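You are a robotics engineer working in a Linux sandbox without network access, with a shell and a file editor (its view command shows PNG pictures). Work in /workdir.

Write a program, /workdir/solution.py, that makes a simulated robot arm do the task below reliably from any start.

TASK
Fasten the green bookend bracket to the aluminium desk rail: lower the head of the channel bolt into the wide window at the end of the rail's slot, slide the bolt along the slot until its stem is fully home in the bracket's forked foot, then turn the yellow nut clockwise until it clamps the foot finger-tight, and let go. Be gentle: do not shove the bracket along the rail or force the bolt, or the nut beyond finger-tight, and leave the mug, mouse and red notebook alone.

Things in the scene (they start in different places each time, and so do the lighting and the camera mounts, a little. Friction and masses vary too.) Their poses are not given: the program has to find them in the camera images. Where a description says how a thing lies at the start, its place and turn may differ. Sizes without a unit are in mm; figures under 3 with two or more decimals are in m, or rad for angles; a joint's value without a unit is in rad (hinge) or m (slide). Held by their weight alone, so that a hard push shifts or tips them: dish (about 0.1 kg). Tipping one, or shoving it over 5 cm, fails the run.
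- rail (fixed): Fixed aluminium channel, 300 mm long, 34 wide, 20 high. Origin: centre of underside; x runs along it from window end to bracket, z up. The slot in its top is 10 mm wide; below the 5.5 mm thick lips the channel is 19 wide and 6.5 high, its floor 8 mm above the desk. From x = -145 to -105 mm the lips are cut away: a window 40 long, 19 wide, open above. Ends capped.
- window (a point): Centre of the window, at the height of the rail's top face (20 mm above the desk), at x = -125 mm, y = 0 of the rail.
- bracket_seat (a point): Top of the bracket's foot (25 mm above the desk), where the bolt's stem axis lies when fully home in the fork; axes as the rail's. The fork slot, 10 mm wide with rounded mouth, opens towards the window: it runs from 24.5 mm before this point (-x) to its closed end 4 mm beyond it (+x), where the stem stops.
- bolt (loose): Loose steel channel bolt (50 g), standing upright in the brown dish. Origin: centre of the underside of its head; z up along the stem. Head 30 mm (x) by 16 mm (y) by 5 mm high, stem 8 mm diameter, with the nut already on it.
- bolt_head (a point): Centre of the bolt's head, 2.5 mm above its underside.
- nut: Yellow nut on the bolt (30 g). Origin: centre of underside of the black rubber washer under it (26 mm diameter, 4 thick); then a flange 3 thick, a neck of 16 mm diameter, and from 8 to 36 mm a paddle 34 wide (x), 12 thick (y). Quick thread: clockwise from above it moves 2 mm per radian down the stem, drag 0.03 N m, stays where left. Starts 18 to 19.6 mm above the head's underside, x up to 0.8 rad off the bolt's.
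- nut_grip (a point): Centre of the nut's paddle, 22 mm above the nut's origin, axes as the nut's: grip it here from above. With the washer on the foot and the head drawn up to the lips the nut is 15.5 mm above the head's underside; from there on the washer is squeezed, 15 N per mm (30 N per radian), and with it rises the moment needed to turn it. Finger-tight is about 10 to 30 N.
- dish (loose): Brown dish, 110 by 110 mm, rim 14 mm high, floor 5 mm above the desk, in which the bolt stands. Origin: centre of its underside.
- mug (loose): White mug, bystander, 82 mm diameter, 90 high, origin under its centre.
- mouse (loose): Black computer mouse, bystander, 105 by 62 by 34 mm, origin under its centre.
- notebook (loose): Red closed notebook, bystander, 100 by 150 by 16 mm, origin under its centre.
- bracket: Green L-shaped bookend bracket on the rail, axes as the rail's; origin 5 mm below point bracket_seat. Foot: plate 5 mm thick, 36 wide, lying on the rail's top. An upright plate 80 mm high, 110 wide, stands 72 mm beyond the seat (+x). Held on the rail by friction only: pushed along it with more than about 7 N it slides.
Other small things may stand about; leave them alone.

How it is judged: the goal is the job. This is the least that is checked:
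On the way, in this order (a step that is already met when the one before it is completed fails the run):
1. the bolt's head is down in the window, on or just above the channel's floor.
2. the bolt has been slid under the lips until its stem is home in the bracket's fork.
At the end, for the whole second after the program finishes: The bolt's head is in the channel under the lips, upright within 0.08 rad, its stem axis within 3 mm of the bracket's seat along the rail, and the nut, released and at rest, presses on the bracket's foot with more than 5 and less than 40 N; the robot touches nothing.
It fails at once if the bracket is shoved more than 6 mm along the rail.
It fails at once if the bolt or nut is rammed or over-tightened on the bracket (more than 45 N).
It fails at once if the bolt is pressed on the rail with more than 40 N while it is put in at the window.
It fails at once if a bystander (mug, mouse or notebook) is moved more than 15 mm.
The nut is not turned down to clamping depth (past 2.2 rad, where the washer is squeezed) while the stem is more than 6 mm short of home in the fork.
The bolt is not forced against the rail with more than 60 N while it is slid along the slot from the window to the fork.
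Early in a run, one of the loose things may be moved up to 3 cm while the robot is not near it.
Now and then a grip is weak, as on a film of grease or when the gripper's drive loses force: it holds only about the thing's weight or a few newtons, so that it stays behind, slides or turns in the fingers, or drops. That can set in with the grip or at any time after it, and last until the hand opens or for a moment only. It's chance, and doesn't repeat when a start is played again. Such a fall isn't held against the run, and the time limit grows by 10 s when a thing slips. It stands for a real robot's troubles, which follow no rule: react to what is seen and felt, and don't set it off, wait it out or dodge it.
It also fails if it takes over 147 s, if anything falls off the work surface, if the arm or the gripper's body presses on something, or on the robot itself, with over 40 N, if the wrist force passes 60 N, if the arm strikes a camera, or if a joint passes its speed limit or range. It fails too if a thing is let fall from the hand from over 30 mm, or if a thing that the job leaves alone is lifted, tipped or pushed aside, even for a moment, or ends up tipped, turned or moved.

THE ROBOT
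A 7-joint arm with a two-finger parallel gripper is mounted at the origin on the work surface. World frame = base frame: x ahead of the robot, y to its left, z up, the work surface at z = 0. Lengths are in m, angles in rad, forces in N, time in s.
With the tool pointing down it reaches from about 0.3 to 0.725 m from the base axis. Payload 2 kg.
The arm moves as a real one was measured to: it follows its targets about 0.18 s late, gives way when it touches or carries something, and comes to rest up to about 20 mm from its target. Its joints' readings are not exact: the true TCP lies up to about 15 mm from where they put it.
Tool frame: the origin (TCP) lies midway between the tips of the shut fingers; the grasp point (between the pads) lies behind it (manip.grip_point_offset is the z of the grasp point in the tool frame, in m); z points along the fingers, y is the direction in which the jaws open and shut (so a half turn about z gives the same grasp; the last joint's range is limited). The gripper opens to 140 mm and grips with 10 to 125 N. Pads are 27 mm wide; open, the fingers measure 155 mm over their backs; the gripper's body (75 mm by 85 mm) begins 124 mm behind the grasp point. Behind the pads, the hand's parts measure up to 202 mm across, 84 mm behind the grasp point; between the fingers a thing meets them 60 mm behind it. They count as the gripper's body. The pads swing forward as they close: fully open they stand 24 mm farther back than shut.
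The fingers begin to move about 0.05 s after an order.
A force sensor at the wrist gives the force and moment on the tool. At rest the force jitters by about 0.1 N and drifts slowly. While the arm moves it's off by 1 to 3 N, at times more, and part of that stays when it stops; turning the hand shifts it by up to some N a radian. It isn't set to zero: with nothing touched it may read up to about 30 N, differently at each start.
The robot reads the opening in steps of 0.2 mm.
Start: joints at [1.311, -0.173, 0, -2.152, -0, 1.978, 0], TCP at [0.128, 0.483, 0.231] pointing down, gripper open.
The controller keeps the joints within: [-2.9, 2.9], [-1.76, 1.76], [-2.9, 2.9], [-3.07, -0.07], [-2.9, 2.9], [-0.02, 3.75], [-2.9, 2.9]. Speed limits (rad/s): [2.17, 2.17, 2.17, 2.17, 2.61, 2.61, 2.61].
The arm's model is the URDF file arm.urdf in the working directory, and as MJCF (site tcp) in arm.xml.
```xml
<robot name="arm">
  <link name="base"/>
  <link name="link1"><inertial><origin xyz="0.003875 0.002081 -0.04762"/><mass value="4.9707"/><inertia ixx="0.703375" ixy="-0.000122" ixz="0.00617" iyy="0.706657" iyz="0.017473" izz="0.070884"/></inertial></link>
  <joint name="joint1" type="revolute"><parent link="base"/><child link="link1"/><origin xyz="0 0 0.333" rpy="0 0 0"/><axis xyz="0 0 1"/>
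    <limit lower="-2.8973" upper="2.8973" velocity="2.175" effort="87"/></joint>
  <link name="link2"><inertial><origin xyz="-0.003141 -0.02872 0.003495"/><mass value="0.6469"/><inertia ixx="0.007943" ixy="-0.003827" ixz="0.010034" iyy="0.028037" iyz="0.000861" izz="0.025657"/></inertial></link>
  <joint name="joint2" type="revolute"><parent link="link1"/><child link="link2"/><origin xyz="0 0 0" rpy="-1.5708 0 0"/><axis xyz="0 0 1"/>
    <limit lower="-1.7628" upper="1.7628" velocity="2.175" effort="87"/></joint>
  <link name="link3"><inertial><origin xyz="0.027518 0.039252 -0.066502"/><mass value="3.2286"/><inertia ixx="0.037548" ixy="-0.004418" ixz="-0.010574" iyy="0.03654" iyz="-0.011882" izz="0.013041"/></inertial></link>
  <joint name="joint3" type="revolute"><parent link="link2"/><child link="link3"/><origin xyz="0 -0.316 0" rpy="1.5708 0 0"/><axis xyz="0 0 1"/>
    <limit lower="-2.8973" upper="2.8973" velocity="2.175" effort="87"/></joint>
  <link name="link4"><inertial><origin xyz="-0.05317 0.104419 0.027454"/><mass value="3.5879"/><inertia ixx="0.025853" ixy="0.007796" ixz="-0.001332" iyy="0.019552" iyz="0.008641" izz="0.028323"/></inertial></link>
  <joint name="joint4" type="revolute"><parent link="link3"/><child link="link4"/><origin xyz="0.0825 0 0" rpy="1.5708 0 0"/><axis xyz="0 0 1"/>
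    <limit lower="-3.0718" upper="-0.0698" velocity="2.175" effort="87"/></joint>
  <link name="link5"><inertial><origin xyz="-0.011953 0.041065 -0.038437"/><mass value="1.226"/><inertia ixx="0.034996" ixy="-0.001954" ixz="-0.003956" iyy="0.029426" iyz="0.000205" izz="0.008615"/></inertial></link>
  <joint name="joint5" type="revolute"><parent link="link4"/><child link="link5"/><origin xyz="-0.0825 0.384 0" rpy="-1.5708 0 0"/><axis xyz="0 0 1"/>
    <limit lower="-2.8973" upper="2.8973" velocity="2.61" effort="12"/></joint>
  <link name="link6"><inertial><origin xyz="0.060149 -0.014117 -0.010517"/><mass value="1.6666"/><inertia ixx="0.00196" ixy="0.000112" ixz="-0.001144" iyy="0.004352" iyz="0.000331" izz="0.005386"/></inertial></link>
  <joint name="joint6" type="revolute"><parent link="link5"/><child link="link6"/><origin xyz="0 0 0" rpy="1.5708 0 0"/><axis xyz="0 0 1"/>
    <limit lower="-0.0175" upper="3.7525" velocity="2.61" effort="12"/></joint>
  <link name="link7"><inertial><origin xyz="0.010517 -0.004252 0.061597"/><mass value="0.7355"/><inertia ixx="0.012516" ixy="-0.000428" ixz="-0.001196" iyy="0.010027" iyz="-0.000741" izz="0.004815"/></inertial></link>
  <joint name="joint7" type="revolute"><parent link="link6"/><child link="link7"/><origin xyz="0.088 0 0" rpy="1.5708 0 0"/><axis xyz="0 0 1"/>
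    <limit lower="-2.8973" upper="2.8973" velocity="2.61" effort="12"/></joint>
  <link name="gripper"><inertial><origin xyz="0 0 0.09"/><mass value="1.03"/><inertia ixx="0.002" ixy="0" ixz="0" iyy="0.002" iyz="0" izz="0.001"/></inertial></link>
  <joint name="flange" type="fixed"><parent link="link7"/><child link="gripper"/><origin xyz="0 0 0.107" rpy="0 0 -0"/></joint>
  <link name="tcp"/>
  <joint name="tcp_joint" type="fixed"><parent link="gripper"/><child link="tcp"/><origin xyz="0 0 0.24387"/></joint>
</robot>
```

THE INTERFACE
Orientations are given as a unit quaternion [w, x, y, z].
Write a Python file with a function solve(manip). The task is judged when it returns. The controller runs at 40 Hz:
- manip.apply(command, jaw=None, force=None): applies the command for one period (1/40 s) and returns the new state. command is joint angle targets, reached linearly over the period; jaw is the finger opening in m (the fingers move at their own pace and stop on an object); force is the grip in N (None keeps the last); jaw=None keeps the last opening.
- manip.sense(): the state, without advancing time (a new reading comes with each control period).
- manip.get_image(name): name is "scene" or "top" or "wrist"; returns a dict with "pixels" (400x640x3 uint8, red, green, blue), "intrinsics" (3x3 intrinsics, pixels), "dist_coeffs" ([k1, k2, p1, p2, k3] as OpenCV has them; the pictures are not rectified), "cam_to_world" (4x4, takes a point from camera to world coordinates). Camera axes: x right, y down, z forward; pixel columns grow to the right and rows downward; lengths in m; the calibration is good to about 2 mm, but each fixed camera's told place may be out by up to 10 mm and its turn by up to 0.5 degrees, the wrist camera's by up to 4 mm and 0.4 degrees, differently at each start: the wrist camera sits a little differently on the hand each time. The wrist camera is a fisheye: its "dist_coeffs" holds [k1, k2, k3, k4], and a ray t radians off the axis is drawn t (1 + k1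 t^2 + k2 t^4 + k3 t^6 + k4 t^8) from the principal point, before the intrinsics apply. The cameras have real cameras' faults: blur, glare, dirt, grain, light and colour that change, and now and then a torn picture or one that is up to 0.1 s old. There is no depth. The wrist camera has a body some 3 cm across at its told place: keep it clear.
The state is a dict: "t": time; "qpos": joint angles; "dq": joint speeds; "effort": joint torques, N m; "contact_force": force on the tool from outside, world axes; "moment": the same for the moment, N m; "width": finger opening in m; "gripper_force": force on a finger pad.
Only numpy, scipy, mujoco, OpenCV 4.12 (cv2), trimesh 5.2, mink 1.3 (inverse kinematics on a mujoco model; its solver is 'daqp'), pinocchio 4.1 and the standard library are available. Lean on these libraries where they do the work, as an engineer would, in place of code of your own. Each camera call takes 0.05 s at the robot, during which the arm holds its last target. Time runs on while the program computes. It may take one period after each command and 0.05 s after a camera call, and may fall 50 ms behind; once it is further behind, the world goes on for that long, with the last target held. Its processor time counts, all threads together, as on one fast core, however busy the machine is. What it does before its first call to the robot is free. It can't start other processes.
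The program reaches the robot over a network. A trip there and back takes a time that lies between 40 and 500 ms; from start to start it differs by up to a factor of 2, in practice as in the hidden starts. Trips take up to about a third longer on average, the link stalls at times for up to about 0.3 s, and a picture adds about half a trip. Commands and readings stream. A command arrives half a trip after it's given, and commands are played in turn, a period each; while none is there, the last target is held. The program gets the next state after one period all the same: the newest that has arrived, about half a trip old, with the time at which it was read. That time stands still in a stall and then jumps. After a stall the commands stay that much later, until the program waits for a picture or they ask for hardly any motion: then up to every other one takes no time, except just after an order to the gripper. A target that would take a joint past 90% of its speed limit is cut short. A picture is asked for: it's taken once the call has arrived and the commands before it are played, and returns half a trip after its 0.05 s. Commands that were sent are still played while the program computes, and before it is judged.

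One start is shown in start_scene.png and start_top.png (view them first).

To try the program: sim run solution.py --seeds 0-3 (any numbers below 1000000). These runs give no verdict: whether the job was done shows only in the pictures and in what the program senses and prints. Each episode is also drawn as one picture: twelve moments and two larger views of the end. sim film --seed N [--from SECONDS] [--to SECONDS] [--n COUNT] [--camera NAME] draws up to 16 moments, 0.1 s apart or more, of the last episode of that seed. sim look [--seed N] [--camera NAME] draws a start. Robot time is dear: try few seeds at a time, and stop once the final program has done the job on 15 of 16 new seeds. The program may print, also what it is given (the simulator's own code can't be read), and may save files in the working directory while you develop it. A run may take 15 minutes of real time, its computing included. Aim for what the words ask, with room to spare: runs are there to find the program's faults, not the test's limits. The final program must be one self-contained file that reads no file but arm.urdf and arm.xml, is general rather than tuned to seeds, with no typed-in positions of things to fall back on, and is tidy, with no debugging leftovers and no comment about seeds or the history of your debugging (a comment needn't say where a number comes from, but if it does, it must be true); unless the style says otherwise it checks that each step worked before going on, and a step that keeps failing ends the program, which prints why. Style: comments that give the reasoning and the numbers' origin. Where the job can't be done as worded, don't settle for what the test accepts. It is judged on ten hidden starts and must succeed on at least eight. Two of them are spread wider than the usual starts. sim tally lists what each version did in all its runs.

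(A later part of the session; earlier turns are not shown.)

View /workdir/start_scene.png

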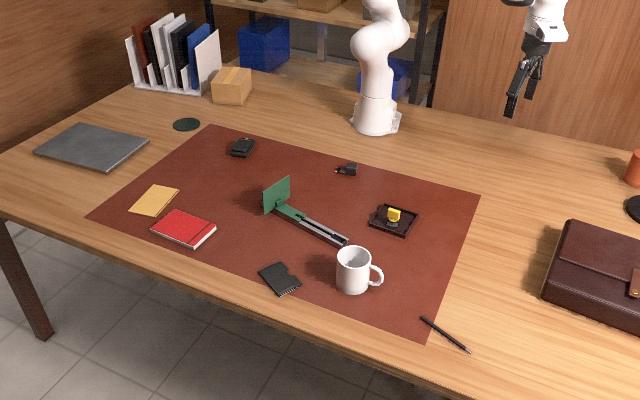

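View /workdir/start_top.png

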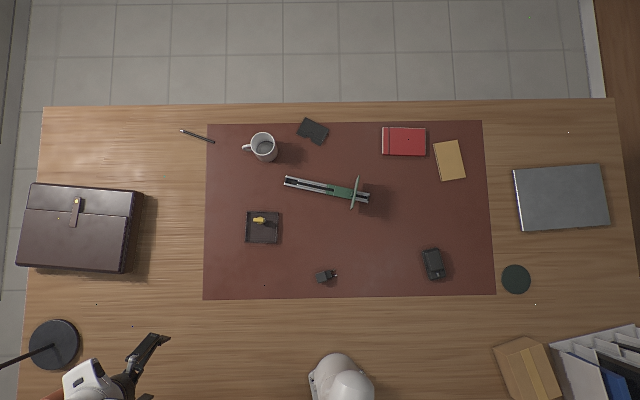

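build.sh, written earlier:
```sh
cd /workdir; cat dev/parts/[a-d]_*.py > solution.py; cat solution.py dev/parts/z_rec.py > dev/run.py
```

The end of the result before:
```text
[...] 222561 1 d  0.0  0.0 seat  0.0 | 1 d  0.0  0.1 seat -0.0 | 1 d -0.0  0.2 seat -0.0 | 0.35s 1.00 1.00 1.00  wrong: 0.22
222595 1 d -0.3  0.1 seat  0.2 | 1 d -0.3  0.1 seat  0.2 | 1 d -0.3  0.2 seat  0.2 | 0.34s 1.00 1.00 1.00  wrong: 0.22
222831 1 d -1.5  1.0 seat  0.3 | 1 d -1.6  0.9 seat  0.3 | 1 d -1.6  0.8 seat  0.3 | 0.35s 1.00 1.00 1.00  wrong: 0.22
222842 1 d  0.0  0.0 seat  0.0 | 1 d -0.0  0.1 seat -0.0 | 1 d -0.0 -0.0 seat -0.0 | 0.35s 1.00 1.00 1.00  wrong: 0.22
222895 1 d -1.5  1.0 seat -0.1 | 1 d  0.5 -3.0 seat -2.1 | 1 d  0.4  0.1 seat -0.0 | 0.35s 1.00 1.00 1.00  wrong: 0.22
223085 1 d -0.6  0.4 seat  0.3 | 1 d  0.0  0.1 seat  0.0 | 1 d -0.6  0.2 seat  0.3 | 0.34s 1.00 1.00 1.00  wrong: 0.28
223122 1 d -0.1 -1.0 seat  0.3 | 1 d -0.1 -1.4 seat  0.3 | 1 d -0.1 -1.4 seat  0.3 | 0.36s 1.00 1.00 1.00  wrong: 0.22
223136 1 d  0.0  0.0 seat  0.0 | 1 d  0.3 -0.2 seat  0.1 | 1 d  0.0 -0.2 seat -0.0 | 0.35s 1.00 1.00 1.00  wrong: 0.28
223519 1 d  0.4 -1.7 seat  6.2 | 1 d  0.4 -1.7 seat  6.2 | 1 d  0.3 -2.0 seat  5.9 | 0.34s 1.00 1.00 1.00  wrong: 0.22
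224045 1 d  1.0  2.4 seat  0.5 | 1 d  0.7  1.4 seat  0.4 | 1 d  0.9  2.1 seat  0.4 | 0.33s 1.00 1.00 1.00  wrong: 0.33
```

```bash
cd /workdir && cat > dev/t_seat.py <<'E'
import sys,pickle,glob,os,time
exec(open('solution.py').read())
class A(Arm):
    def picture(s,n):s.states=[s.cur[2]];return s.cur[1]
def sh(self,view,name):
    frames = self.frames(view)
    edges = self.visible_edges(view, frames, name)
    edges = edges[np.abs(edges[:, 4]) > 0.5]
    if not len(edges): return 0.0,0
    pixels, _, found = view.find_edges(frames[name], edges, 8)
    misses = np.linalg.norm(pixels - view.project(frames[name], edges[:, :3]), axis=1)
    return np.mean(found & (misses < 2)),len(edges)
for fn in sorted(glob.glob('dev/rec/*.pkl')):
    try: log,ims,fits=pickle.load(open(fn,'rb'))
    except Exception as e: continue
    F=[f for f in fits if f['names']==('rail','bracket')][:3]
    if len(F)<3: continue
    a=A();ref=F[2]['x']
    a.cur=ims[0];v=View(a,'top');ov=Overview(v);l,r,seat=ov.rail()
    views=[]
    for f in F:a.cur=ims[f['i']];views.append(View(a,'wrist'))
    sc=Scene(a);sc.guess_rail(r,seat);s=fn[8:14]+' top %4.1f'%((seat-ref[16])*1e3)
    for v in views:
        cam=sc.frames(v)['camera'];l,rr=match_rail(v,cam,r@shift(WINDOW_X),np.arange(-0.1, 0.11, 0.02), (-0.04, 0.04), (-0.04, 0.04))
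        s+=' | %.2f %5.1f'%(l,(match_seat(v,cam,rr)-ref[16])*1e3)
    sc.x=np.r_[ref,0,0,0][:35];sc.x[23:]=0
    s+='  share '+' '.join('%.2f/%d'%sh(sc,v,'bracket') for v in views)
    w=[]
    for dx in np.r_[-20:-2:2,4:21:2]:
        sc.x[16]=ref[16]+dx*1e-3;w.append(sorted(sh(sc,v,'bracket')[0] for v in views)[1])
    print(s,'wrong %.2f'%max(w))
E
OMP_NUM_THREADS=1 python3 dev/t_seat.py
```

```text
221127 top -2.5 | 0.92   1.5 | 0.92   2.5 | 0.92   2.5  share 0.92/12 1.00/2 0.00/0 wrong 0.60
221412 top  0.6 | 0.91   0.6 | 0.90   1.6 | 0.93   0.6  share 1.00/20 1.00/3 0.00/0 wrong 0.50
221417 top  0.2 | 0.92   2.2 | 0.91  -0.8 | 0.91   1.2  share 0.92/12 1.00/2 0.00/0 wrong 0.00
221420 top  0.2 | 0.92   1.2 | 0.92   0.2 | 0.93  -1.8  share 1.00/12 1.00/3 0.00/0 wrong 0.42
221423 top -2.3 | 0.93   0.7 | 0.94  -1.3 | 0.90  -1.3  share 1.00/12 0.50/2 0.00/0 wrong 0.00
221731 top  0.1 | 0.86   1.1 | 0.91   0.1 | 0.93   1.1  share 1.00/12 1.00/1 0.00/0 wrong 0.60
221744 top  0.7 | 0.89   1.7 | 0.92   0.7 | 0.91  -0.3  share 1.00/12 1.00/2 0.00/0 wrong 0.25
221746 top -1.5 | 0.92   1.5 | 0.90   1.5 | 0.92   1.5  share 1.00/12 1.00/2 0.00/0 wrong 0.67
221782 top  0.4 | 0.90   2.4 | 0.89   5.4 | 0.89   2.4  share 1.00/11 0.00/1 0.00/0 wrong 0.11
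221889 top  1.6 | 0.92   1.6 | 0.92   0.6 | 0.93   1.6  share 1.00/20 1.00/3 0.00/0 wrong 0.27
221892 top -0.3 | 0.90   1.7 | 0.92  -0.3 | 0.88  -0.3  share 1.00/12 0.00/1 0.00/0 wrong 0.40
221943 top -2.4 | 0.91   2.6 | 0.93   0.6 | 0.92   0.6  share 1.00/12 1.00/2 0.00/0 wrong 0.40
221986 top  0.5 | 0.89   2.5 | 0.91   1.5 | 0.92   1.5  share 1.00/12 1.00/3 0.00/0 wrong 0.50
222332 top  0.6 | 0.89   1.6 | 0.93   0.6 | 0.90  -0.4  share 1.00/12 0.50/2 0.00/0 wrong 0.00
222425 top -1.1 | 0.83   3.9 | 0.88   1.9 | 0.88   1.9  share 1.00/11 1.00/1 0.00/0 wrong 0.57
222561 top -0.8 | 0.90   1.2 | 0.86   1.2 | 0.88   1.2  share 1.00/10 1.00/2 0.00/0 wrong 0.25
222595 top  0.0 | 0.91   3.0 | 0.91   1.0 | 0.85   2.0  share 1.00/20 1.00/2 0.00/0 wrong 0.18
222831 top -0.9 | 0.83   4.1 | 0.88   2.1 | 0.87   2.1  share 1.00/11 1.00/1 0.00/0 wrong 0.71
222842 top  0.2 | 0.91   3.2 | 0.89   1.2 | 0.86   1.2  share 1.00/12 1.00/1 0.00/0 wrong 0.25
222895 top  0.4 | 0.93   2.4 | 0.94   2.4 | 0.93   1.4  share 1.00/11 0.67/3 0.00/0 wrong 0.30
223085 top -0.4 | 0.93   0.6 | 0.93   1.6 | 0.93   0.6  share 1.00/12 1.00/2 0.00/0 wrong 0.50
223122 top -3.9 | 0.90   2.1 | 0.92   1.1 | 0.93   1.1  share 1.00/9 0.00/1 0.00/0 wrong 0.33
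223136 top  1.8 | 0.93   2.8 | 0.92   0.8 | 0.92   0.8  share 1.00/12 1.00/2 0.00/0 wrong 0.42
223519 top -3.8 | 0.90   2.2 | 0.91   1.2 | 0.92   1.2  share 0.89/9 1.00/1 0.00/0 wrong 0.67
224045 top  0.7 | 0.82   0.7 | 0.92   1.7 | 0.91   1.7  share 1.00/12 1.00/3 0.00/0 wrong 0.18
```

```bash
cd /workdir && python3 - <<'E'
import sys
sys.path.insert(0,'/workdir/dev')
from ed import F
c=F('c')
c.between('    def find_rail(self, views):','    def yellow_blobs(','''    def find_rail(self, views):
        """True if the rail, up to 4 cm from where it is expected, fits in two of the views.

        Only the window fixes it along its length, and a finger or glare may spoil that in one
        view. So the views vote on the distance from window to bracket, and the window's ends are
        checked on their own: the long edges outnumber them, and would fit anywhere.
        """
        # The view from the bracket's side goes first, as it alone has the fork's ends clear.
        views = sorted(views, key=lambda view: -view.told[:3, 3] @ self.rail()[:3, 0])
        rails, seats = [], []
        for view in views:
            camera = self.frames(view)["camera"]
            _, rail = match_rail(view, camera, self.rail() @ shift(WINDOW_X),
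                                 np.arange(-0.1, 0.11, 0.02), (-0.04, 0.04), (-0.04, 0.04))
            rails.append(rail)
            seats.append(match_seat(view, camera, rail))
        seat, good = np.median(seats), 0
        self.guess_rail(rails[0] @ shift(seats[0] - seat), seat)
        for view in views:
            # Until the mount is known, turning the hand shifts the rail by up to 12 pixels.
            share = self.fit(view, ("rail", "bracket"), (12, 6, 3, 2) if good else (6, 4, 3, 2))
            good += min(share, self.window_share(view)) >= self.GOOD_SHARE
        return good >= 2

''')
c.sub('''        self.restart(self.SEAT, seat, 0.01)''','''        self.restart(self.SEAT, seat, 0.004)''')
E
python3 - <<'E'
import sys
sys.path.insert(0,'/workdir/dev')
from ed import F
c=F('c')
c.sub('''        for view in views:
            # Until the mount is known, turning the hand shifts the rail by up to 12 pixels.
            share = self.fit(view, ("rail", "bracket"), (12, 6, 3, 2) if good else (6, 4, 3, 2))
''','''        # Until the mount is known, turning the hand may shift the rail by a centimetre, 12 pixels.
        for view, radii in zip(views, [(6, 4, 3, 2), (12, 6, 3, 2), (12, 6, 3, 2)]):
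            share = self.fit(view, ("rail", "bracket"), radii)
''')
E
sh dev/build.sh; awk 'length>100' solution.py; sed -i 's/for k in range(3):/for k in range(4):/' dev/t_along.py; OMP_NUM_THREADS=1 python3 dev/t_along.py
```

```text
221127 1 d  0.0  0.1 seat  0.0 | 1 d -0.0 -0.1 seat  0.0 | 1 d  0.0 -0.1 seat  0.0 | 1 d  0.0 -0.1 seat  0.0 | 0.35s 1.00 1.00 1.00  wrong: 0.11
221412 1 d  0.0 -0.0 seat  0.0 | 1 d -0.0 -0.1 seat  0.0 | 1 d  0.0  0.1 seat  0.0 | 1 d  0.0 -0.0 seat  0.0 | 0.36s 1.00 1.00 1.00  wrong: 0.28
221417 1 d -0.0 -0.2 seat  0.0 | 1 d -0.0 -0.2 seat  0.0 | 1 d -0.1 -0.4 seat  0.0 | 1 d -0.1 -0.3 seat  0.0 | 0.35s 1.00 1.00 1.00  wrong: 0.28
221420 1 d -0.1 -0.1 seat  0.0 | 1 d -0.0 -0.1 seat  0.0 | 1 d -0.0 -0.2 seat -0.0 | 1 d -0.1 -0.2 seat  0.0 | 0.48s 1.00 1.00 1.00  wrong: 0.11
221423 1 d -0.0 -0.2 seat -0.0 | 1 d -0.0 -0.1 seat -0.0 | 1 d -0.0 -0.2 seat -0.0 | 1 d -0.0 -0.1 seat -0.0 | 0.47s 1.00 1.00 1.00  wrong: 0.28
221731 1 d -0.0 -0.0 seat  0.0 | 1 d  0.0  0.1 seat -0.0 | 1 d  0.1  0.1 seat -0.0 | 1 d  0.1  0.2 seat  0.0 | 0.36s 1.00 1.00 1.00  wrong: 0.33
221744 1 d -0.0 -0.2 seat  0.0 | 1 d -0.0 -0.1 seat -0.0 | 1 d  0.0 -0.0 seat  0.0 | 1 d  0.1  0.0 seat  0.0 | 0.38s 1.00 1.00 1.00  wrong: 0.22
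221746 1 d -0.0 -0.0 seat  0.0 | 1 d -0.0 -0.0 seat  0.0 | 1 d  0.1  0.4 seat  0.0 | 1 d -0.0  0.1 seat  0.0 | 0.40s 1.00 1.00 1.00  wrong: 0.24
221782 1 d -0.0  0.0 seat  0.0 | 1 d  0.0  0.4 seat  0.1 | 1 d -0.0  0.2 seat  0.1 | 1 d  0.0  0.3 seat  0.0 | 0.37s 1.00 1.00 1.00  wrong: 0.25
221889 1 d  0.0  0.0 seat  0.0 | 1 d -0.0 -0.3 seat  0.0 | 1 d -0.0 -0.1 seat  0.0 | 1 d -0.0 -0.0 seat  0.0 | 0.36s 1.00 1.00 1.00  wrong: 0.28
221892 1 d -0.1 -0.3 seat -0.0 | 1 d -0.1 -0.3 seat -0.0 | 1 d -0.2 -0.3 seat -0.0 | 1 d -0.1 -0.2 seat  0.0 | 0.37s 1.00 1.00 1.00  wrong: 0.17
221943 1 d  0.0 -0.2 seat -0.0 | 1 d  0.0 -0.1 seat -0.0 | 1 d -0.0 -0.1 seat  0.0 | 1 d -0.1 -0.3 seat -0.0 | 0.36s 1.00 1.00 1.00  wrong: 0.06
221986 1 d -0.0 -0.2 seat  0.0 | 1 d -0.0 -0.2 seat  0.0 | 1 d -0.1 -0.4 seat -0.0 | 1 d -0.2 -0.5 seat  0.0 | 0.36s 1.00 1.00 1.00  wrong: 0.22
222332 1 d -0.0 -0.2 seat  0.0 | 1 d  0.1  0.0 seat -0.0 | 1 d  0.2  0.1 seat  0.0 | 1 d  0.0 -0.1 seat -0.0 | 0.36s 1.00 1.00 1.00  wrong: 0.22
222425 1 d -0.1 -0.3 seat -0.0 | 1 d -1.2  1.0 seat -0.1 | 1 d -0.1 -0.2 seat -0.0 | 1 d -0.1 -0.2 seat  0.0 | 0.36s 1.00 1.00 1.00  wrong: 0.22
222561 1 d  0.0 -0.0 seat  0.0 | 1 d  0.0 -0.0 seat  0.0 | 1 d  0.0  0.2 seat  0.0 | 1 d -0.0  0.0 seat  0.0 | 0.35s 1.00 1.00 1.00  wrong: 0.22
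222595 1 d  0.0 -0.1 seat  0.0 | 1 d  0.0 -0.1 seat -0.0 | 1 d  0.0 -0.0 seat  0.0 | 1 d  0.0 -0.0 seat  0.0 | 0.36s 1.00 1.00 1.00  wrong: 0.22
222831 1 d -0.0 -0.2 seat  0.0 | 1 d -0.0 -0.2 seat  0.0 | 1 d  0.0 -0.0 seat  0.0 | 1 d -0.1 -0.2 seat  0.0 | 0.35s 1.00 1.00 1.00  wrong: 0.22
222842 1 d  0.0 -0.2 seat -0.0 | 1 d  0.0 -0.1 seat -0.0 | 1 d -0.0 -0.0 seat  0.0 | 1 d  0.0 -0.0 seat  0.0 | 0.35s 1.00 1.00 1.00  wrong: 0.22
222895 1 d -0.0 -0.1 seat -0.0 | 1 d -0.0 -0.1 seat -0.0 | 1 d  0.1 -0.1 seat -0.0 | 1 d  0.0  0.1 seat -0.0 | 0.35s 1.00 1.00 1.00  wrong: 0.22
223085 1 d  0.0 -0.0 seat  0.0 | 1 d  0.0 -0.0 seat  0.0 | 1 d  0.0 -0.1 seat  0.0 | 1 d -0.1  0.1 seat  0.0 | 0.35s 1.00 1.00 1.00  wrong: 0.28
223122 1 d -0.0 -0.1 seat  0.0 | 1 d  0.1  0.1 seat  0.0 | 1 d  0.1  0.2 seat  0.0 | 1 d  0.1  0.1 seat  0.0 | 0.36s 1.00 1.00 1.00  wrong: 0.22
223136 1 d  0.0 -0.3 seat  0.0 | 1 d  0.1 -0.2 seat -0.0 | 1 d  0.0 -0.4 seat -0.0 | 1 d  0.1 -0.0 seat  0.0 | 0.35s 1.00 1.00 1.00  wrong: 0.28
223519 1 d -0.0 -0.1 seat  0.0 | 1 d  0.0  0.1 seat  0.0 | 1 d  0.0 -0.1 seat  0.0 | 1 d  0.1  0.1 seat  0.0 | 0.35s 1.00 1.00 1.00  wrong: 0.22
224045 1 d  0.0  0.1 seat  0.0 | 1 d  0.0  0.2 seat  0.0 | 1 d  0.0  0.1 seat  0.1 | 1 d -0.1 -0.3 seat  0.0 | 0.35s 1.00 1.00 1.00  wrong: 0.33
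```

```bash
cd /workdir && python3 - <<'E'
import sys
sys.path.insert(0,'/workdir/dev')
from ed import F
d=F('d')
d.sub('''                self.say(f"{setback}; starting again from a new grip")
                self.let_go()
''','''                self.say(f"{setback}; letting go")
                self.let_go()
                # The rest takes at least 10 s once the head is in the channel, and 35 s before.
                if self.arm.state["t"] + (10 if self.in_channel else 35) > self.TIME_LIMIT:
                    raise Failure(f"{setback}, and no time is left for another try") from None
''')
d.sub('''    CLAMPING_MOMENT, MOMENT_LIMIT = 0.11, 0.29
''','''    CLAMPING_MOMENT, MOMENT_LIMIT = 0.11, 0.29
    TIME_LIMIT = 147 + 10  # s, counting the grace for one slip
''')
E
sh dev/build.sh; awk 'length>100' solution.py
cat > dev/t_spoil.py <<'E'
import sys,pickle,glob,os,time
exec(open('solution.py').read())
class A(Arm):
    def picture(s,n):s.states=[s.cur[2]];return s.cur[1]
rng=np.random.default_rng(1);n=bad=rej=0
for fn in sorted(glob.glob('dev/rec/*.pkl')):
    try: log,ims,fits=pickle.load(open(fn,'rb'))
    except Exception as e: continue
    F=[f for f in fits if f['names']==('rail','bracket')][:3]
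    if len(F)<3: continue
    a=A();ref=F[2]['x']
    a.cur=ims[0];v=View(a,'top');ov=Overview(v);l,r,seat=ov.rail()
    tr=Scene(a);tr.x=np.r_[ref,0,0,0][:35];tr.x[23:]=0;s=fn[8:14]
    for k in range(3):
      for col in (25,235):
        views=[]
        for j,f in enumerate(F):
            nm,im,st=ims[f['i']];a.cur=(nm,im,st);v=View(a,'wrist')
            if j==k:
                m=v.silhouette(tr.frames(v)['rail'],[box((-160,-100),(rng.uniform(-10,5),30),(20,21))])
                m=cv2.GaussianBlur(m.astype(np.float32),(0,0),1.5)[...,None]
                a.cur=(nm,dict(im,pixels=(im['pixels']*(1-m)+col*m).astype(np.uint8)),st);v=View(a,'wrist')
            views.append(v)
        sc=Scene(a);sc.guess_rail(r@shift(*rng.uniform(-.01,.01,2)),seat);ok=sc.find_rail(views)
        e=max(np.abs(sc.x[13:15]-ref[13:15]).max()/3,abs(sc.seat-ref[16]))*1e3
        n+=1;bad+=ok and e>1.5;rej+=not ok;s+=' %d/%4.1f'%(ok,e)
    print(s)
print(n,'wrong but accepted',bad,'rejected',rej)
E
OMP_NUM_THREADS=1 python3 dev/t_spoil.py
```

```text
221127 1/ 0.1 1/ 0.1 1/ 0.2 1/ 0.6 1/ 0.2 1/ 0.1
221412 1/ 0.1 1/ 0.1 1/ 0.1 1/ 0.1 1/ 0.1 1/ 0.1
221417 1/ 5.4 1/ 0.1 1/ 0.1 1/ 0.1 1/ 0.2 1/ 0.0
221420 1/ 0.3 1/ 0.4 1/ 0.0 1/ 0.1 1/ 0.2 1/ 0.2
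221423 1/ 0.1 1/ 0.1 1/ 0.0 1/ 0.1 1/ 0.2 1/ 0.4
221731 1/ 0.2 1/ 0.2 1/ 3.5 1/ 0.3 1/ 0.2 1/ 0.1
221744 1/ 0.2 1/ 0.4 1/ 0.1 1/ 0.0 1/ 0.1 1/ 0.1
221746 1/ 0.3 1/ 0.3 1/ 0.1 1/ 0.1 1/ 0.1 1/ 0.1
221782 1/ 0.2 1/ 0.3 1/ 0.0 1/ 0.1 1/ 0.1 1/ 0.1
221889 1/ 0.5 1/ 0.5 1/ 0.2 1/ 0.1 1/ 0.1 1/ 0.1
221892 1/ 0.1 1/ 0.0 1/ 0.1 1/ 0.2 1/ 0.3 1/ 0.2
221943 1/ 6.0 1/ 0.1 1/ 0.1 1/ 0.1 1/ 2.9 1/ 0.1
221986 1/ 0.4 1/ 0.1 1/ 0.0 1/ 0.1 1/ 6.7 1/ 0.2
222332 1/ 0.2 1/ 0.2 1/ 8.7 1/ 0.1 1/ 0.0 1/ 0.0
222425 1/ 0.1 1/ 0.1 1/ 0.5 1/ 0.4 1/ 0.4 1/ 0.1
222561 1/ 5.0 1/ 0.2 1/ 0.3 1/ 0.8 1/ 0.1 1/ 0.1
222595 1/ 0.1 1/ 0.2 1/ 0.1 1/ 0.0 1/ 0.0 1/ 0.1
222831 1/ 0.1 1/ 0.2 1/ 0.1 1/ 0.1 1/ 3.8 1/ 0.3
222842 1/ 0.2 1/ 0.3 1/ 0.1 1/ 0.1 1/ 0.1 1/ 0.1
222895 1/ 0.7 1/ 0.6 1/ 0.0 1/ 0.1 1/ 0.1 1/ 0.1
223085 1/ 0.1 1/ 0.1 1/ 0.2 1/ 0.1 1/ 0.1 1/ 0.1
223122 1/ 0.4 0/ 4.9 1/ 0.2 1/ 0.3 1/ 0.1 1/ 0.2
223136 1/ 0.2 1/ 0.2 1/ 0.0 1/ 0.1 1/ 0.0 1/ 0.3
223519 1/ 5.5 1/ 0.5 1/ 0.2 1/ 0.1 1/ 0.1 1/ 0.5
224045 1/ 0.1 1/ 0.1 1/ 3.4 0/25.5 0/24.5 1/ 0.1
150 wrong but accepted 10 rejected 3
```

```bash
cd /workdir && sed -i "s/s+=' %d\/%4.1f'%(ok,e)/s+=' %d\/%4.1f\/%4.1f'%(ok,e,np.abs(sc.x[:13]\/np.r_[[.0023]*3,[.004]*3,[.01]*7]).max())/" dev/t_spoil.py && OMP_NUM_THREADS=1 python3 dev/t_spoil.py
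```

```text
221127 1/ 0.1/ 1.1 1/ 0.1/ 1.1 1/ 0.2/ 1.1 1/ 0.6/ 1.0 1/ 0.2/ 1.1 1/ 0.1/ 1.1
221412 1/ 0.1/ 0.9 1/ 0.1/ 0.9 1/ 0.1/ 0.9 1/ 0.1/ 0.9 1/ 0.1/ 0.9 1/ 0.1/ 0.9
221417 1/ 5.4/ 1.6 1/ 0.1/ 0.9 1/ 0.1/ 0.9 1/ 0.1/ 0.9 1/ 0.2/ 0.9 1/ 0.0/ 0.9
221420 1/ 0.3/ 1.2 1/ 0.4/ 1.2 1/ 0.0/ 1.0 1/ 0.1/ 1.0 1/ 0.2/ 1.0 1/ 0.2/ 1.0
221423 1/ 0.1/ 1.4 1/ 0.1/ 1.4 1/ 0.0/ 1.4 1/ 0.1/ 1.4 1/ 0.2/ 1.2 1/ 0.4/ 1.1
221731 1/ 0.2/ 1.3 1/ 0.2/ 1.3 1/ 3.5/ 4.0 1/ 0.3/ 1.3 1/ 0.2/ 1.1 1/ 0.1/ 1.1
221744 1/ 0.2/ 1.3 1/ 0.4/ 1.5 1/ 0.1/ 1.4 1/ 0.0/ 1.3 1/ 0.1/ 1.3 1/ 0.1/ 1.3
221746 1/ 0.3/ 0.8 1/ 0.3/ 0.8 1/ 0.1/ 0.8 1/ 0.1/ 0.8 1/ 0.1/ 0.8 1/ 0.1/ 0.8
221782 1/ 0.2/ 1.1 1/ 0.3/ 1.1 1/ 0.0/ 1.0 1/ 0.1/ 1.0 1/ 0.1/ 1.0 1/ 0.1/ 1.0
221889 1/ 0.5/ 1.1 1/ 0.5/ 1.1 1/ 0.2/ 1.1 1/ 0.1/ 1.1 1/ 0.1/ 1.1 1/ 0.1/ 1.1
221892 1/ 0.1/ 1.5 1/ 0.0/ 1.5 1/ 0.1/ 1.6 1/ 0.2/ 1.6 1/ 0.3/ 1.5 1/ 0.2/ 1.5
221943 1/ 6.0/ 2.2 1/ 0.1/ 0.6 1/ 0.1/ 0.6 1/ 0.1/ 0.7 1/ 2.9/ 3.8 1/ 0.1/ 0.6
221986 1/ 0.4/ 0.9 1/ 0.1/ 1.0 1/ 0.0/ 1.0 1/ 0.1/ 1.0 1/ 6.7/ 2.7 1/ 0.2/ 1.0
222332 1/ 0.2/ 1.4 1/ 0.2/ 1.4 1/ 8.7/ 5.1 1/ 0.1/ 1.3 1/ 0.0/ 1.4 1/ 0.0/ 1.4
222425 1/ 0.1/ 1.3 1/ 0.1/ 1.3 1/ 0.5/ 1.0 1/ 0.4/ 1.0 1/ 0.4/ 1.0 1/ 0.1/ 1.2
222561 1/ 5.0/ 1.6 1/ 0.2/ 0.8 1/ 0.3/ 0.9 1/ 0.8/ 0.9 1/ 0.1/ 0.7 1/ 0.1/ 0.7
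222595 1/ 0.1/ 1.1 1/ 0.2/ 1.1 1/ 0.1/ 1.1 1/ 0.0/ 1.1 1/ 0.0/ 1.1 1/ 0.1/ 1.1
222831 1/ 0.1/ 1.2 1/ 0.2/ 1.2 1/ 0.1/ 1.1 1/ 0.1/ 1.1 1/ 3.8/ 3.4 1/ 0.3/ 1.2
222842 1/ 0.2/ 1.0 1/ 0.3/ 0.9 1/ 0.1/ 1.1 1/ 0.1/ 1.1 1/ 0.1/ 1.0 1/ 0.1/ 1.0
222895 1/ 0.7/ 0.9 1/ 0.6/ 0.8 1/ 0.0/ 0.8 1/ 0.1/ 0.8 1/ 0.1/ 0.7 1/ 0.1/ 0.7
223085 1/ 0.1/ 0.8 1/ 0.1/ 0.8 1/ 0.2/ 0.8 1/ 0.1/ 0.8 1/ 0.1/ 0.7 1/ 0.1/ 0.7
223122 1/ 0.4/ 1.1 0/ 4.9/ 0.0 1/ 0.2/ 1.0 1/ 0.3/ 1.0 1/ 0.1/ 0.9 1/ 0.2/ 0.9
223136 1/ 0.2/ 0.5 1/ 0.2/ 0.5 1/ 0.0/ 0.4 1/ 0.1/ 0.5 1/ 0.0/ 0.6 1/ 0.3/ 0.5
223519 1/ 5.5/ 2.0 1/ 0.5/ 1.1 1/ 0.2/ 1.0 1/ 0.1/ 1.0 1/ 0.1/ 0.9 1/ 0.5/ 1.0
224045 1/ 0.1/ 1.2 1/ 0.1/ 1.2 1/ 3.4/ 3.5 0/25.5/ 1.2 0/24.5/ 1.2 1/ 0.1/ 1.1
150 wrong but accepted 10 rejected 3
```

```bash
cd /workdir && cat > dev/t_mug.py <<'E'
import sys,pickle,glob
exec(open('solution.py').read())
class A(Arm):
    def picture(s,n):s.states=[s.cur[2]];return s.cur[1]
o=[]
for fn in sorted(glob.glob('dev/rec/*.pkl')):
    try: log,ims,fits=pickle.load(open(fn,'rb'))
    except Exception as e: continue
    a=A();a.cur=ims[0];ov=Overview(View(a,'top'));l,r,seat=ov.rail();w=(r@shift(WINDOW_X))[:2,3];n=ov.nuts()[0];m=ov.mug()
    o.append((round(np.linalg.norm(np.linspace(n,w,50)-m,axis=1).min(),3),round(yaw_of(r),2)))
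print(sorted(o))
E
OMP_NUM_THREADS=1 python3 dev/t_mug.py
```

```text
[(np.float64(0.166), np.float64(-1.31)), (np.float64(0.174), np.float64(-1.84)), (np.float64(0.174), np.float64(-1.84)), (np.float64(0.178), np.float64(-1.36)), (np.float64(0.2), np.float64(-1.8)), (np.float64(0.211), np.float64(-1.73)), (np.float64(0.219), np.float64(-1.84)), (np.float64(0.225), np.float64(-1.85)), (np.float64(0.233), np.float64(-1.82)), (np.float64(0.241), np.float64(-1.55)), (np.float64(0.246), np.float64(-1.4)), (np.float64(0.262), np.float64(-1.77)), (np.float64(0.286), np.float64(-1.64)), (np.float64(0.3), np.float64(-1.78)), (np.float64(0.308), np.float64(-1.75)), (np.float64(0.308), np.float64(-1.75)), (np.float64(0.311), np.float64(-1.64)), (np.float64(0.326), np.float64(-1.71)), (np.float64(0.343), np.float64(-1.55)), (np.float64(0.347), np.float64(-1.66)), (np.float64(0.347), np.float64(-1.66)), (np.float64(0.366), np.float64(-1.42)), (np.float64(0.445), np.float64(-1.85)), (np.float64(0.445), np.float64(-1.85)), (np.float64(0.446), np.float64(-1.52))]
```

```bash
cd /workdir && python3 - <<'E'
import sys
sys.path.insert(0,'/workdir/dev')
from ed import F
d=F('d')
d.sub('''        if min(self.clearance(p, 0.03) for p in np.linspace(start[:3, 3], goal[:3, 3], 20)) > 0:
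''','''        # Fingers and bolt take 20 mm, and the mug may have been moved by 30 since it was seen.
        if min(self.clearance(p, 0.05) for p in np.linspace(start[:3, 3], goal[:3, 3], 20)) > 0:
''')
E
sh dev/build.sh; awk 'length>100' solution.py; python3 -m pyflakes solution.py 2>/dev/null; sim run solution.py --seeds 110
```

```text
seed 110: ran (60.36 s, 0.56 s of it while the program computed)
  peaks (forces smoothed over 0.04 s; joint_speed as a share of its limit): {'wrist_N': 3.7, 'joint_speed': 0.63}
  printed:
     10.8 s  rail at [ 0.565 -0.067], seat at x = 13.9 mm
     20.1 s  bolt at [0.442 0.156], nut 0.50 rad from the head
     35.8 s  head lowered to 9.3 mm
     47.4 s  stem -0.6 mm from home, resisting with 1.3 N
     55.1 s  nut turned to 2.88 rad with 0.18 N m
     58.8 s  hands off, the stem is -0.5 mm from home, nut at 2.88 rad, seat at x = 12.9 mm
     58.8 s  done
seed 110 drawn, picture: /workdir/pics/film_40_110.png
1 run
```

```bash
cd /workdir && sim run solution.py --seeds 200-203
```

```text
seed 200: ran (59.11 s, 0.72 s of it while the program computed)
  peaks (forces smoothed over 0.04 s; joint_speed as a share of its limit): {'wrist_N': 4.01, 'joint_speed': 0.62}
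  printed:
     10.5 s  rail at [ 0.638 -0.048], seat at x = 30.7 mm
     19.5 s  bolt at [0.579 0.343], nut 0.72 rad from the head
     35.7 s  head lowered to 9.7 mm
     47.3 s  stem -0.5 mm from home, resisting with 1.9 N
     54.4 s  nut turned to 2.88 rad with 0.17 N m
     57.6 s  hands off, the stem is -0.1 mm from home, nut at 2.88 rad, seat at x = 29.9 mm
     57.6 s  done
seed 201: ran (61.74 s, 0.68 s of it while the program computed)
  peaks (forces smoothed over 0.04 s; joint_speed as a share of its limit): {'wrist_N': 4.56, 'joint_speed': 0.65}
  printed:
     10.6 s  rail at [ 0.608 -0.078], seat at x = 36.2 mm
     19.7 s  bolt at [0.379 0.204], nut -0.04 rad from the head
     36.0 s  head lowered to 9.2 mm
     48.0 s  stem -0.2 mm from home, resisting with 1.3 N
     56.9 s  nut turned to 2.88 rad with 0.18 N m
     60.3 s  hands off, the stem is -0.2 mm from home, nut at 2.88 rad, seat at x = 35.4 mm
     60.3 s  done
seed 202: ran (59.77 s, 0.62 s of it while the program computed)
  peaks (forces smoothed over 0.04 s; joint_speed as a share of its limit): {'wrist_N': 3.58, 'joint_speed': 0.62}
  printed:
     11.0 s  rail at [ 0.671 -0.039], seat at x = 17.4 mm
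     19.7 s  bolt at [0.58  0.229], nut 0.28 rad from the head
     35.1 s  head lowered to 8.5 mm
     46.5 s  stem -0.7 mm from home, resisting with 1.2 N
     54.7 s  nut turned to 2.88 rad with 0.19 N m
     58.2 s  hands off, the stem is -0.2 mm from home, nut at 2.89 rad, seat at x = 16.4 mm
     58.2 s  done
seed 203: ran (64.89 s, 0.72 s of it while the program computed)
  peaks (forces smoothed over 0.04 s; joint_speed as a share of its limit): {'wrist_N': 3.83, 'joint_speed': 0.62}
  printed:
     11.8 s  rail at [ 0.639 -0.086], seat at x = 17.7 mm
     21.5 s  bolt at [0.622 0.317], nut 0.66 rad from the head
     40.1 s  head lowered to 8.4 mm
     52.0 s  stem -0.5 mm from home, resisting with 1.6 N
     59.3 s  nut turned to 2.88 rad with 0.20 N m
     63.3 s  hands off, the stem is -0.3 mm from home, nut at 2.87 rad, seat at x = 16.8 mm
     63.3 s  done
seed 200 drawn, picture: /workdir/pics/film_44_200.png
seed 201 drawn, picture: /workdir/pics/film_44_201.png
seed 202 drawn, picture: /workdir/pics/film_44_202.png
seed 203 drawn, picture: /workdir/pics/film_44_203.png
4 run
```

```bash
cd /workdir && sim run solution.py --seeds 204-207
```

```text
seed 204: ran (60.19 s, 0.93 s of it while the program computed)
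  peaks (forces smoothed over 0.04 s; joint_speed as a share of its limit): {'wrist_N': 3.99, 'joint_speed': 0.61}
  printed:
     10.6 s  rail at [0.555 0.096], seat at x = 1.5 mm
     20.3 s  bolt at [0.404 0.37 ], nut 0.16 rad from the head
     35.5 s  head lowered to 8.5 mm
     46.5 s  stem -0.7 mm from home, resisting with 1.7 N
     55.0 s  nut turned to 2.88 rad with 0.19 N m
     58.7 s  hands off, the stem is -0.8 mm from home, nut at 2.88 rad, seat at x = 1.0 mm
     58.7 s  done
seed 205: ran (59.54 s, 0.77 s of it while the program computed)
  peaks (forces smoothed over 0.04 s; joint_speed as a share of its limit): {'wrist_N': 4.12, 'joint_speed': 0.62}
  printed:
     10.9 s  rail at [ 0.591 -0.039], seat at x = 23.2 mm
     20.3 s  bolt at [0.391 0.197], nut 0.70 rad from the head
     35.7 s  head lowered to 9.6 mm
     47.3 s  stem -0.3 mm from home, resisting with 2.1 N
     54.5 s  nut turned to 2.88 rad with 0.18 N m
     58.0 s  hands off, the stem is 0.1 mm from home, nut at 2.87 rad, seat at x = 22.6 mm
     58.0 s  done
seed 206: ran (60.42 s, 0.82 s of it while the program computed)
  peaks (forces smoothed over 0.04 s; joint_speed as a share of its limit): {'wrist_N': 4.02, 'joint_speed': 0.61}
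  printed:
     10.2 s  rail at [ 0.507 -0.064], seat at x = 46.1 mm
     19.3 s  bolt at [0.499 0.389], nut 0.06 rad from the head
     34.4 s  head lowered to 7.6 mm
     46.8 s  stem -0.4 mm from home, resisting with 1.8 N
     55.5 s  nut turned to 2.88 rad with 0.17 N m
     58.9 s  hands off, the stem is -0.3 mm from home, nut at 2.87 rad, seat at x = 45.6 mm
     58.9 s  done
seed 207: ran (60.64 s, 1.09 s of it while the program computed)
  peaks (forces smoothed over 0.04 s; joint_speed as a share of its limit): {'wrist_N': 3.75, 'joint_speed': 0.62}
  printed:
     10.4 s  rail at [0.645 0.048], seat at x = 41.2 mm
     19.8 s  bolt at [0.391 0.4  ], nut 0.42 rad from the head
     35.9 s  head lowered to 8.8 mm
     48.0 s  stem -0.3 mm from home, resisting with 1.4 N
     55.7 s  nut turned to 2.88 rad with 0.17 N m
     59.1 s  hands off, the stem is -0.2 mm from home, nut at 2.86 rad, seat at x = 41.2 mm
     59.1 s  done
seed 204 drawn, picture: /workdir/pics/film_48_204.png
seed 205 drawn, picture: /workdir/pics/film_48_205.png
seed 206 drawn, picture: /workdir/pics/film_48_206.png
seed 207 drawn, picture: /workdir/pics/film_48_207.png
4 run
```

```bash
cd /workdir && sim run solution.py --seeds 208-211
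```

```text
seed 208: ran (62.21 s, 0.88 s of it while the program computed)
  peaks (forces smoothed over 0.04 s; joint_speed as a share of its limit): {'wrist_N': 3.81, 'joint_speed': 0.62}
  printed:
     10.3 s  rail at [0.654 0.005], seat at x = 48.6 mm
     19.4 s  bolt at [0.533 0.383], nut 0.18 rad from the head
     36.9 s  head lowered to 8.1 mm
     49.1 s  stem -0.4 mm from home, resisting with 1.7 N
     57.4 s  nut turned to 2.88 rad with 0.17 N m
     60.7 s  hands off, the stem is -0.3 mm from home, nut at 2.86 rad, seat at x = 47.4 mm
     60.7 s  done
seed 209: ran (56.06 s, 0.68 s of it while the program computed)
  peaks (forces smoothed over 0.04 s; joint_speed as a share of its limit): {'wrist_N': 4.02, 'joint_speed': 0.62}
  printed:
     10.0 s  rail at [0.501 0.008], seat at x = 7.7 mm
     18.8 s  bolt at [0.546 0.293], nut 0.26 rad from the head
     32.4 s  head lowered to 7.8 mm
     43.2 s  stem 0.0 mm from home, resisting with 2.0 N
     51.3 s  nut turned to 2.88 rad with 0.20 N m
     54.6 s  hands off, the stem is -0.5 mm from home, nut at 2.88 rad, seat at x = 7.3 mm
     54.6 s  done
seed 210: ran (59.13 s, 0.88 s of it while the program computed)
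  peaks (forces smoothed over 0.04 s; joint_speed as a share of its limit): {'wrist_N': 3.83, 'joint_speed': 0.63}
  printed:
     10.8 s  rail at [ 0.54 -0.13], seat at x = 2.2 mm
     20.1 s  bolt at [0.423 0.233], nut 0.72 rad from the head
     36.1 s  head lowered to 9.4 mm
     46.9 s  stem -0.4 mm from home, resisting with 1.7 N
     54.1 s  nut turned to 2.88 rad with 0.18 N m
     57.6 s  hands off, the stem is -0.6 mm from home, nut at 2.86 rad, seat at x = 1.7 mm
     57.6 s  done
seed 211: ran (65.7 s, 0.9 s of it while the program computed)
  peaks (forces smoothed over 0.04 s; joint_speed as a share of its limit): {'wrist_N': 3.78, 'joint_speed': 0.61}
  printed:
     11.4 s  rail at [ 0.497 -0.043], seat at x = 18.7 mm
     21.5 s  bolt at [0.558 0.426], nut 0.56 rad from the head
     40.6 s  head lowered to 7.9 mm
     52.5 s  stem -0.3 mm from home, resisting with 1.9 N
     60.2 s  nut turned to 2.88 rad with 0.19 N m
     64.1 s  hands off, the stem is 0.2 mm from home, nut at 2.88 rad, seat at x = 17.9 mm
     64.1 s  done
seed 208 drawn, picture: /workdir/pics/film_52_208.png
seed 209 drawn, picture: /workdir/pics/film_52_209.png
seed 210 drawn, picture: /workdir/pics/film_52_210.png
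seed 211 drawn, picture: /workdir/pics/film_52_211.png
4 run
```

```bash
cd /workdir && sim run solution.py --seeds 212-215; sim tally
```

```text
seed 212: ran (59.5 s, 0.77 s of it while the program computed)
  peaks (forces smoothed over 0.04 s; joint_speed as a share of its limit): {'wrist_N': 3.89, 'joint_speed': 0.62}
  printed:
     10.5 s  rail at [ 0.501 -0.098], seat at x = 9.9 mm
     19.9 s  bolt at [0.436 0.322], nut 0.44 rad from the head
     35.5 s  head lowered to 8.6 mm
     46.7 s  stem -0.4 mm from home, resisting with 1.4 N
     54.5 s  nut turned to 2.88 rad with 0.16 N m
     58.0 s  hands off, the stem is -0.1 mm from home, nut at 2.88 rad, seat at x = 9.6 mm
     58.0 s  done
seed 213: ran (64.11 s, 0.77 s of it while the program computed)
  peaks (forces smoothed over 0.04 s; joint_speed as a share of its limit): {'wrist_N': 3.89, 'joint_speed': 0.62}
  printed:
     11.4 s  rail at [0.597 0.036], seat at x = 22.2 mm
     21.1 s  bolt at [0.613 0.336], nut 0.30 rad from the head
     38.3 s  head lowered to 7.8 mm
     50.3 s  stem -0.4 mm from home, resisting with 1.5 N
     58.5 s  nut turned to 2.88 rad with 0.17 N m
     62.5 s  hands off, the stem is -0.4 mm from home, nut at 2.91 rad, seat at x = 20.5 mm
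     62.5 s  done
seed 214: ran (63.86 s, 0.65 s of it while the program computed)
  peaks (forces smoothed over 0.04 s; joint_speed as a share of its limit): {'wrist_N': 3.89, 'joint_speed': 0.62}
  printed:
     11.2 s  rail at [ 0.526 -0.16 ], seat at x = 27.0 mm
     21.4 s  bolt at [0.43  0.425], nut 0.52 rad from the head
     38.5 s  head lowered to 8.6 mm
     50.7 s  stem 0.0 mm from home, resisting with 1.5 N
     58.4 s  nut turned to 2.87 rad with 0.18 N m
     62.4 s  hands off, the stem is 1.1 mm from home, nut at 2.89 rad, seat at x = 26.0 mm
     62.4 s  done
seed 215: ran (59.29 s, 0.74 s of it while the program computed)
  peaks (forces smoothed over 0.04 s; joint_speed as a share of its limit): {'wrist_N': 3.56, 'joint_speed': 0.61}
  printed:
     10.6 s  rail at [ 0.542 -0.167], seat at x = 28.2 mm
     19.9 s  bolt at [0.535 0.28 ], nut 0.50 rad from the head
     35.1 s  head lowered to 8.7 mm
     46.9 s  stem -0.1 mm from home, resisting with 1.5 N
     54.5 s  nut turned to 2.88 rad with 0.17 N m
     57.8 s  hands off, the stem is 0.3 mm from home, nut at 2.89 rad, seat at x = 27.7 mm
     57.8 s  done
seed 212 drawn, picture: /workdir/pics/film_56_212.png
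seed 213 drawn, picture: /workdir/pics/film_56_213.png
seed 214 drawn, picture: /workdir/pics/film_56_214.png
seed 215 drawn, picture: /workdir/pics/film_56_215.png
4 run
versions 1-6: 16 runs
version 7, dev/f_a.py: 1 runs, on seeds 14; peak wrist force 4 N, highest fall 22 mm, largest shift of a thing to be left alone 0 mm
version 8, dev/f_c.py: 1 runs, on seeds 16; peak wrist force 9 N, highest fall 0 mm, largest shift of a thing to be left alone 0 mm
version 9, dev/f_b.py: 1 runs, on seeds 15; peak wrist force 4 N, highest fall 0 mm, largest shift of a thing to be left alone 0 mm
version 10, dev/f_a.py: 1 runs, on seeds 16; peak wrist force 4 N, highest fall 0 mm, largest shift of a thing to be left alone 0 mm
version 11, dev/f_c.py: 1 runs, on seeds 17; peak wrist force 4 N, highest fall 21 mm, largest shift of a thing to be left alone 0 mm
version 12, dev/f_b.py: 1 runs, on seeds 19; peak wrist force 7 N, highest fall 1 mm, largest shift of a thing to be left alone 0 mm
version 13, dev/f_a.py: 1 runs, on seeds 18; peak wrist force 4 N, highest fall 17 mm, largest shift of a thing to be left alone 0 mm
version 14, dev/f_c.py: 1 runs, on seeds 20; peak wrist force 4 N, highest fall 27 mm, largest shift of a thing to be left alone 0 mm
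version 15, dev/f_a.py: 1 runs, on seeds 18; peak wrist force 4 N, highest fall 16 mm, largest shift of a thing to be left alone 0 mm
version 16, solution.py: 13 runs, on seeds 100-112; peak wrist force 9 N, highest fall 0 mm, largest shift of a thing to be left alone 0 mm
version 17, dev/short.py: 1 runs, on seeds 110; peak wrist force 4 N, highest fall 0 mm, largest shift of a thing to be left alone 0 mm
version 18, solution.py as it stands: 17 runs, on seeds 110,200-215; peak wrist force 5 N, highest fall 0 mm, largest shift of a thing to be left alone 0 mm
```

```bash
cd /workdir && python3 - <<'E'
import cv2,glob,numpy as np
t=[]
for s in range(200,216):
    im=cv2.imread(glob.glob(f'pics/film_*_{s}.png')[0])
    c=cv2.resize(im[820:1040,180:400],(330,330),interpolation=cv2.INTER_CUBIC);cv2.putText(c,str(s),(5,22),0,.7,(0,255,255),2);t.append(c)
cv2.imwrite('m.png',np.vstack([np.hstack(t[i:i+4]) for i in range(0,16,4)]))
E
grep -n "seed\|DBG\|debug\|open(\|pickle" solution.py; wc -l solution.py
```

View /workdir/m.png

```text
1516 solution.py
```

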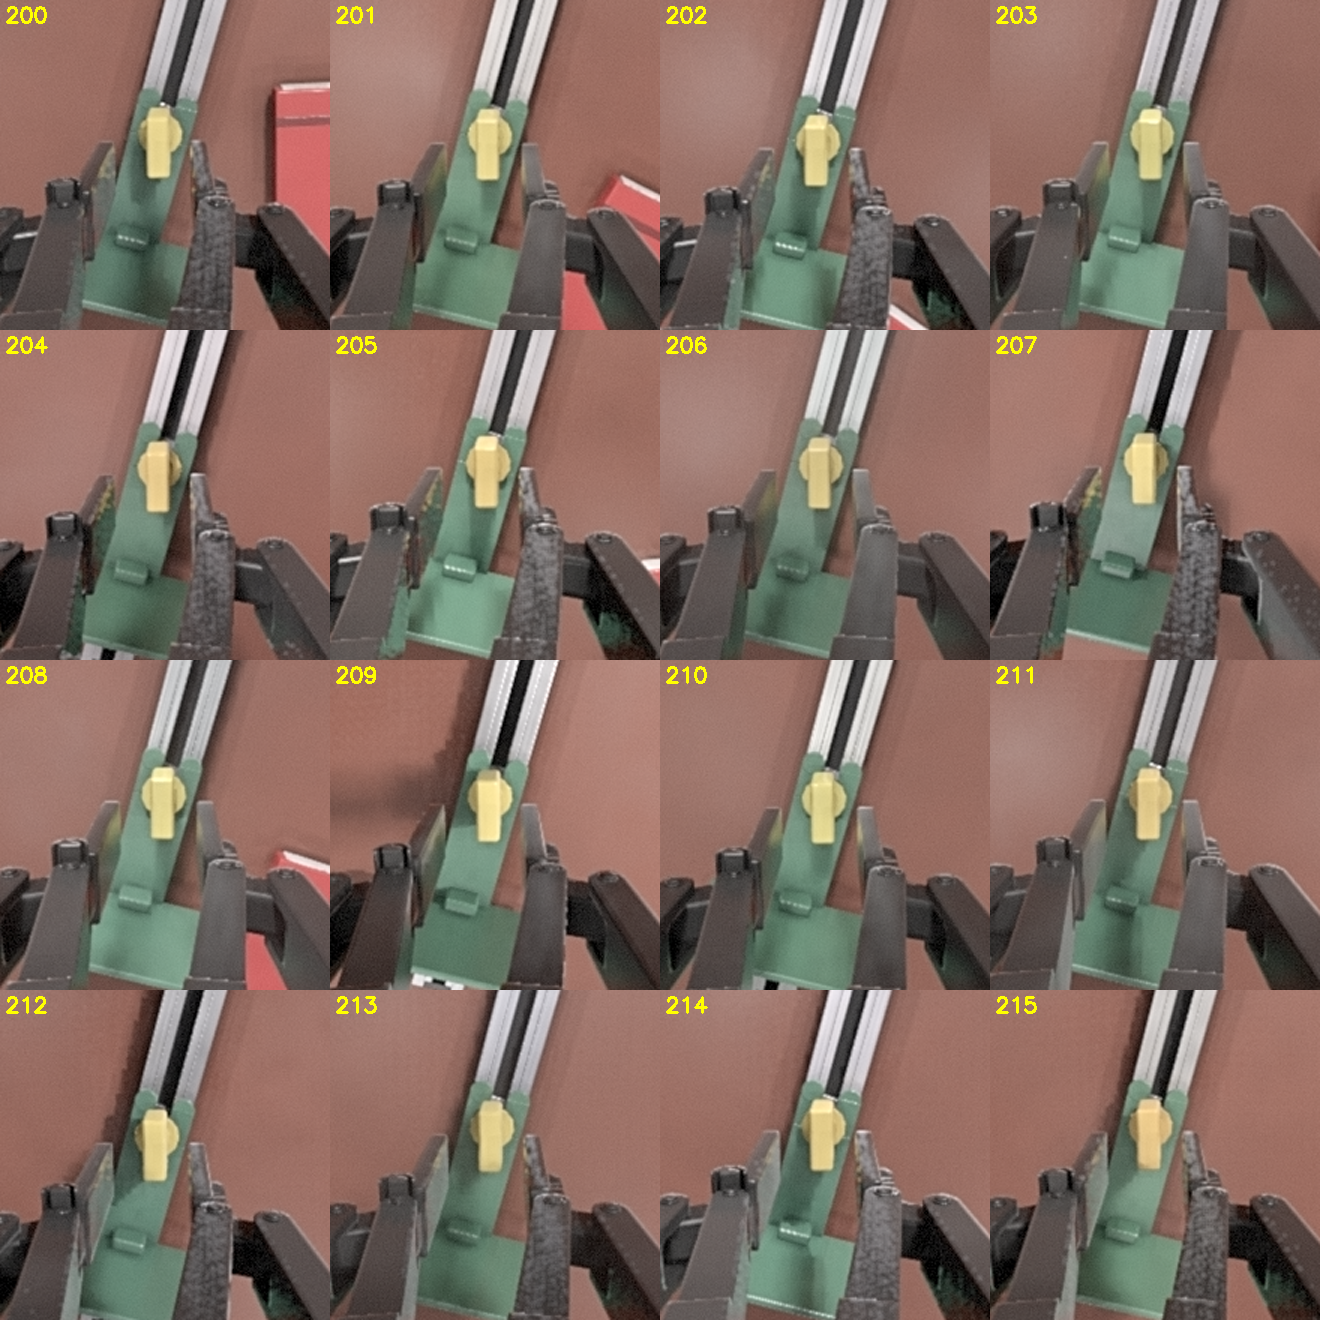

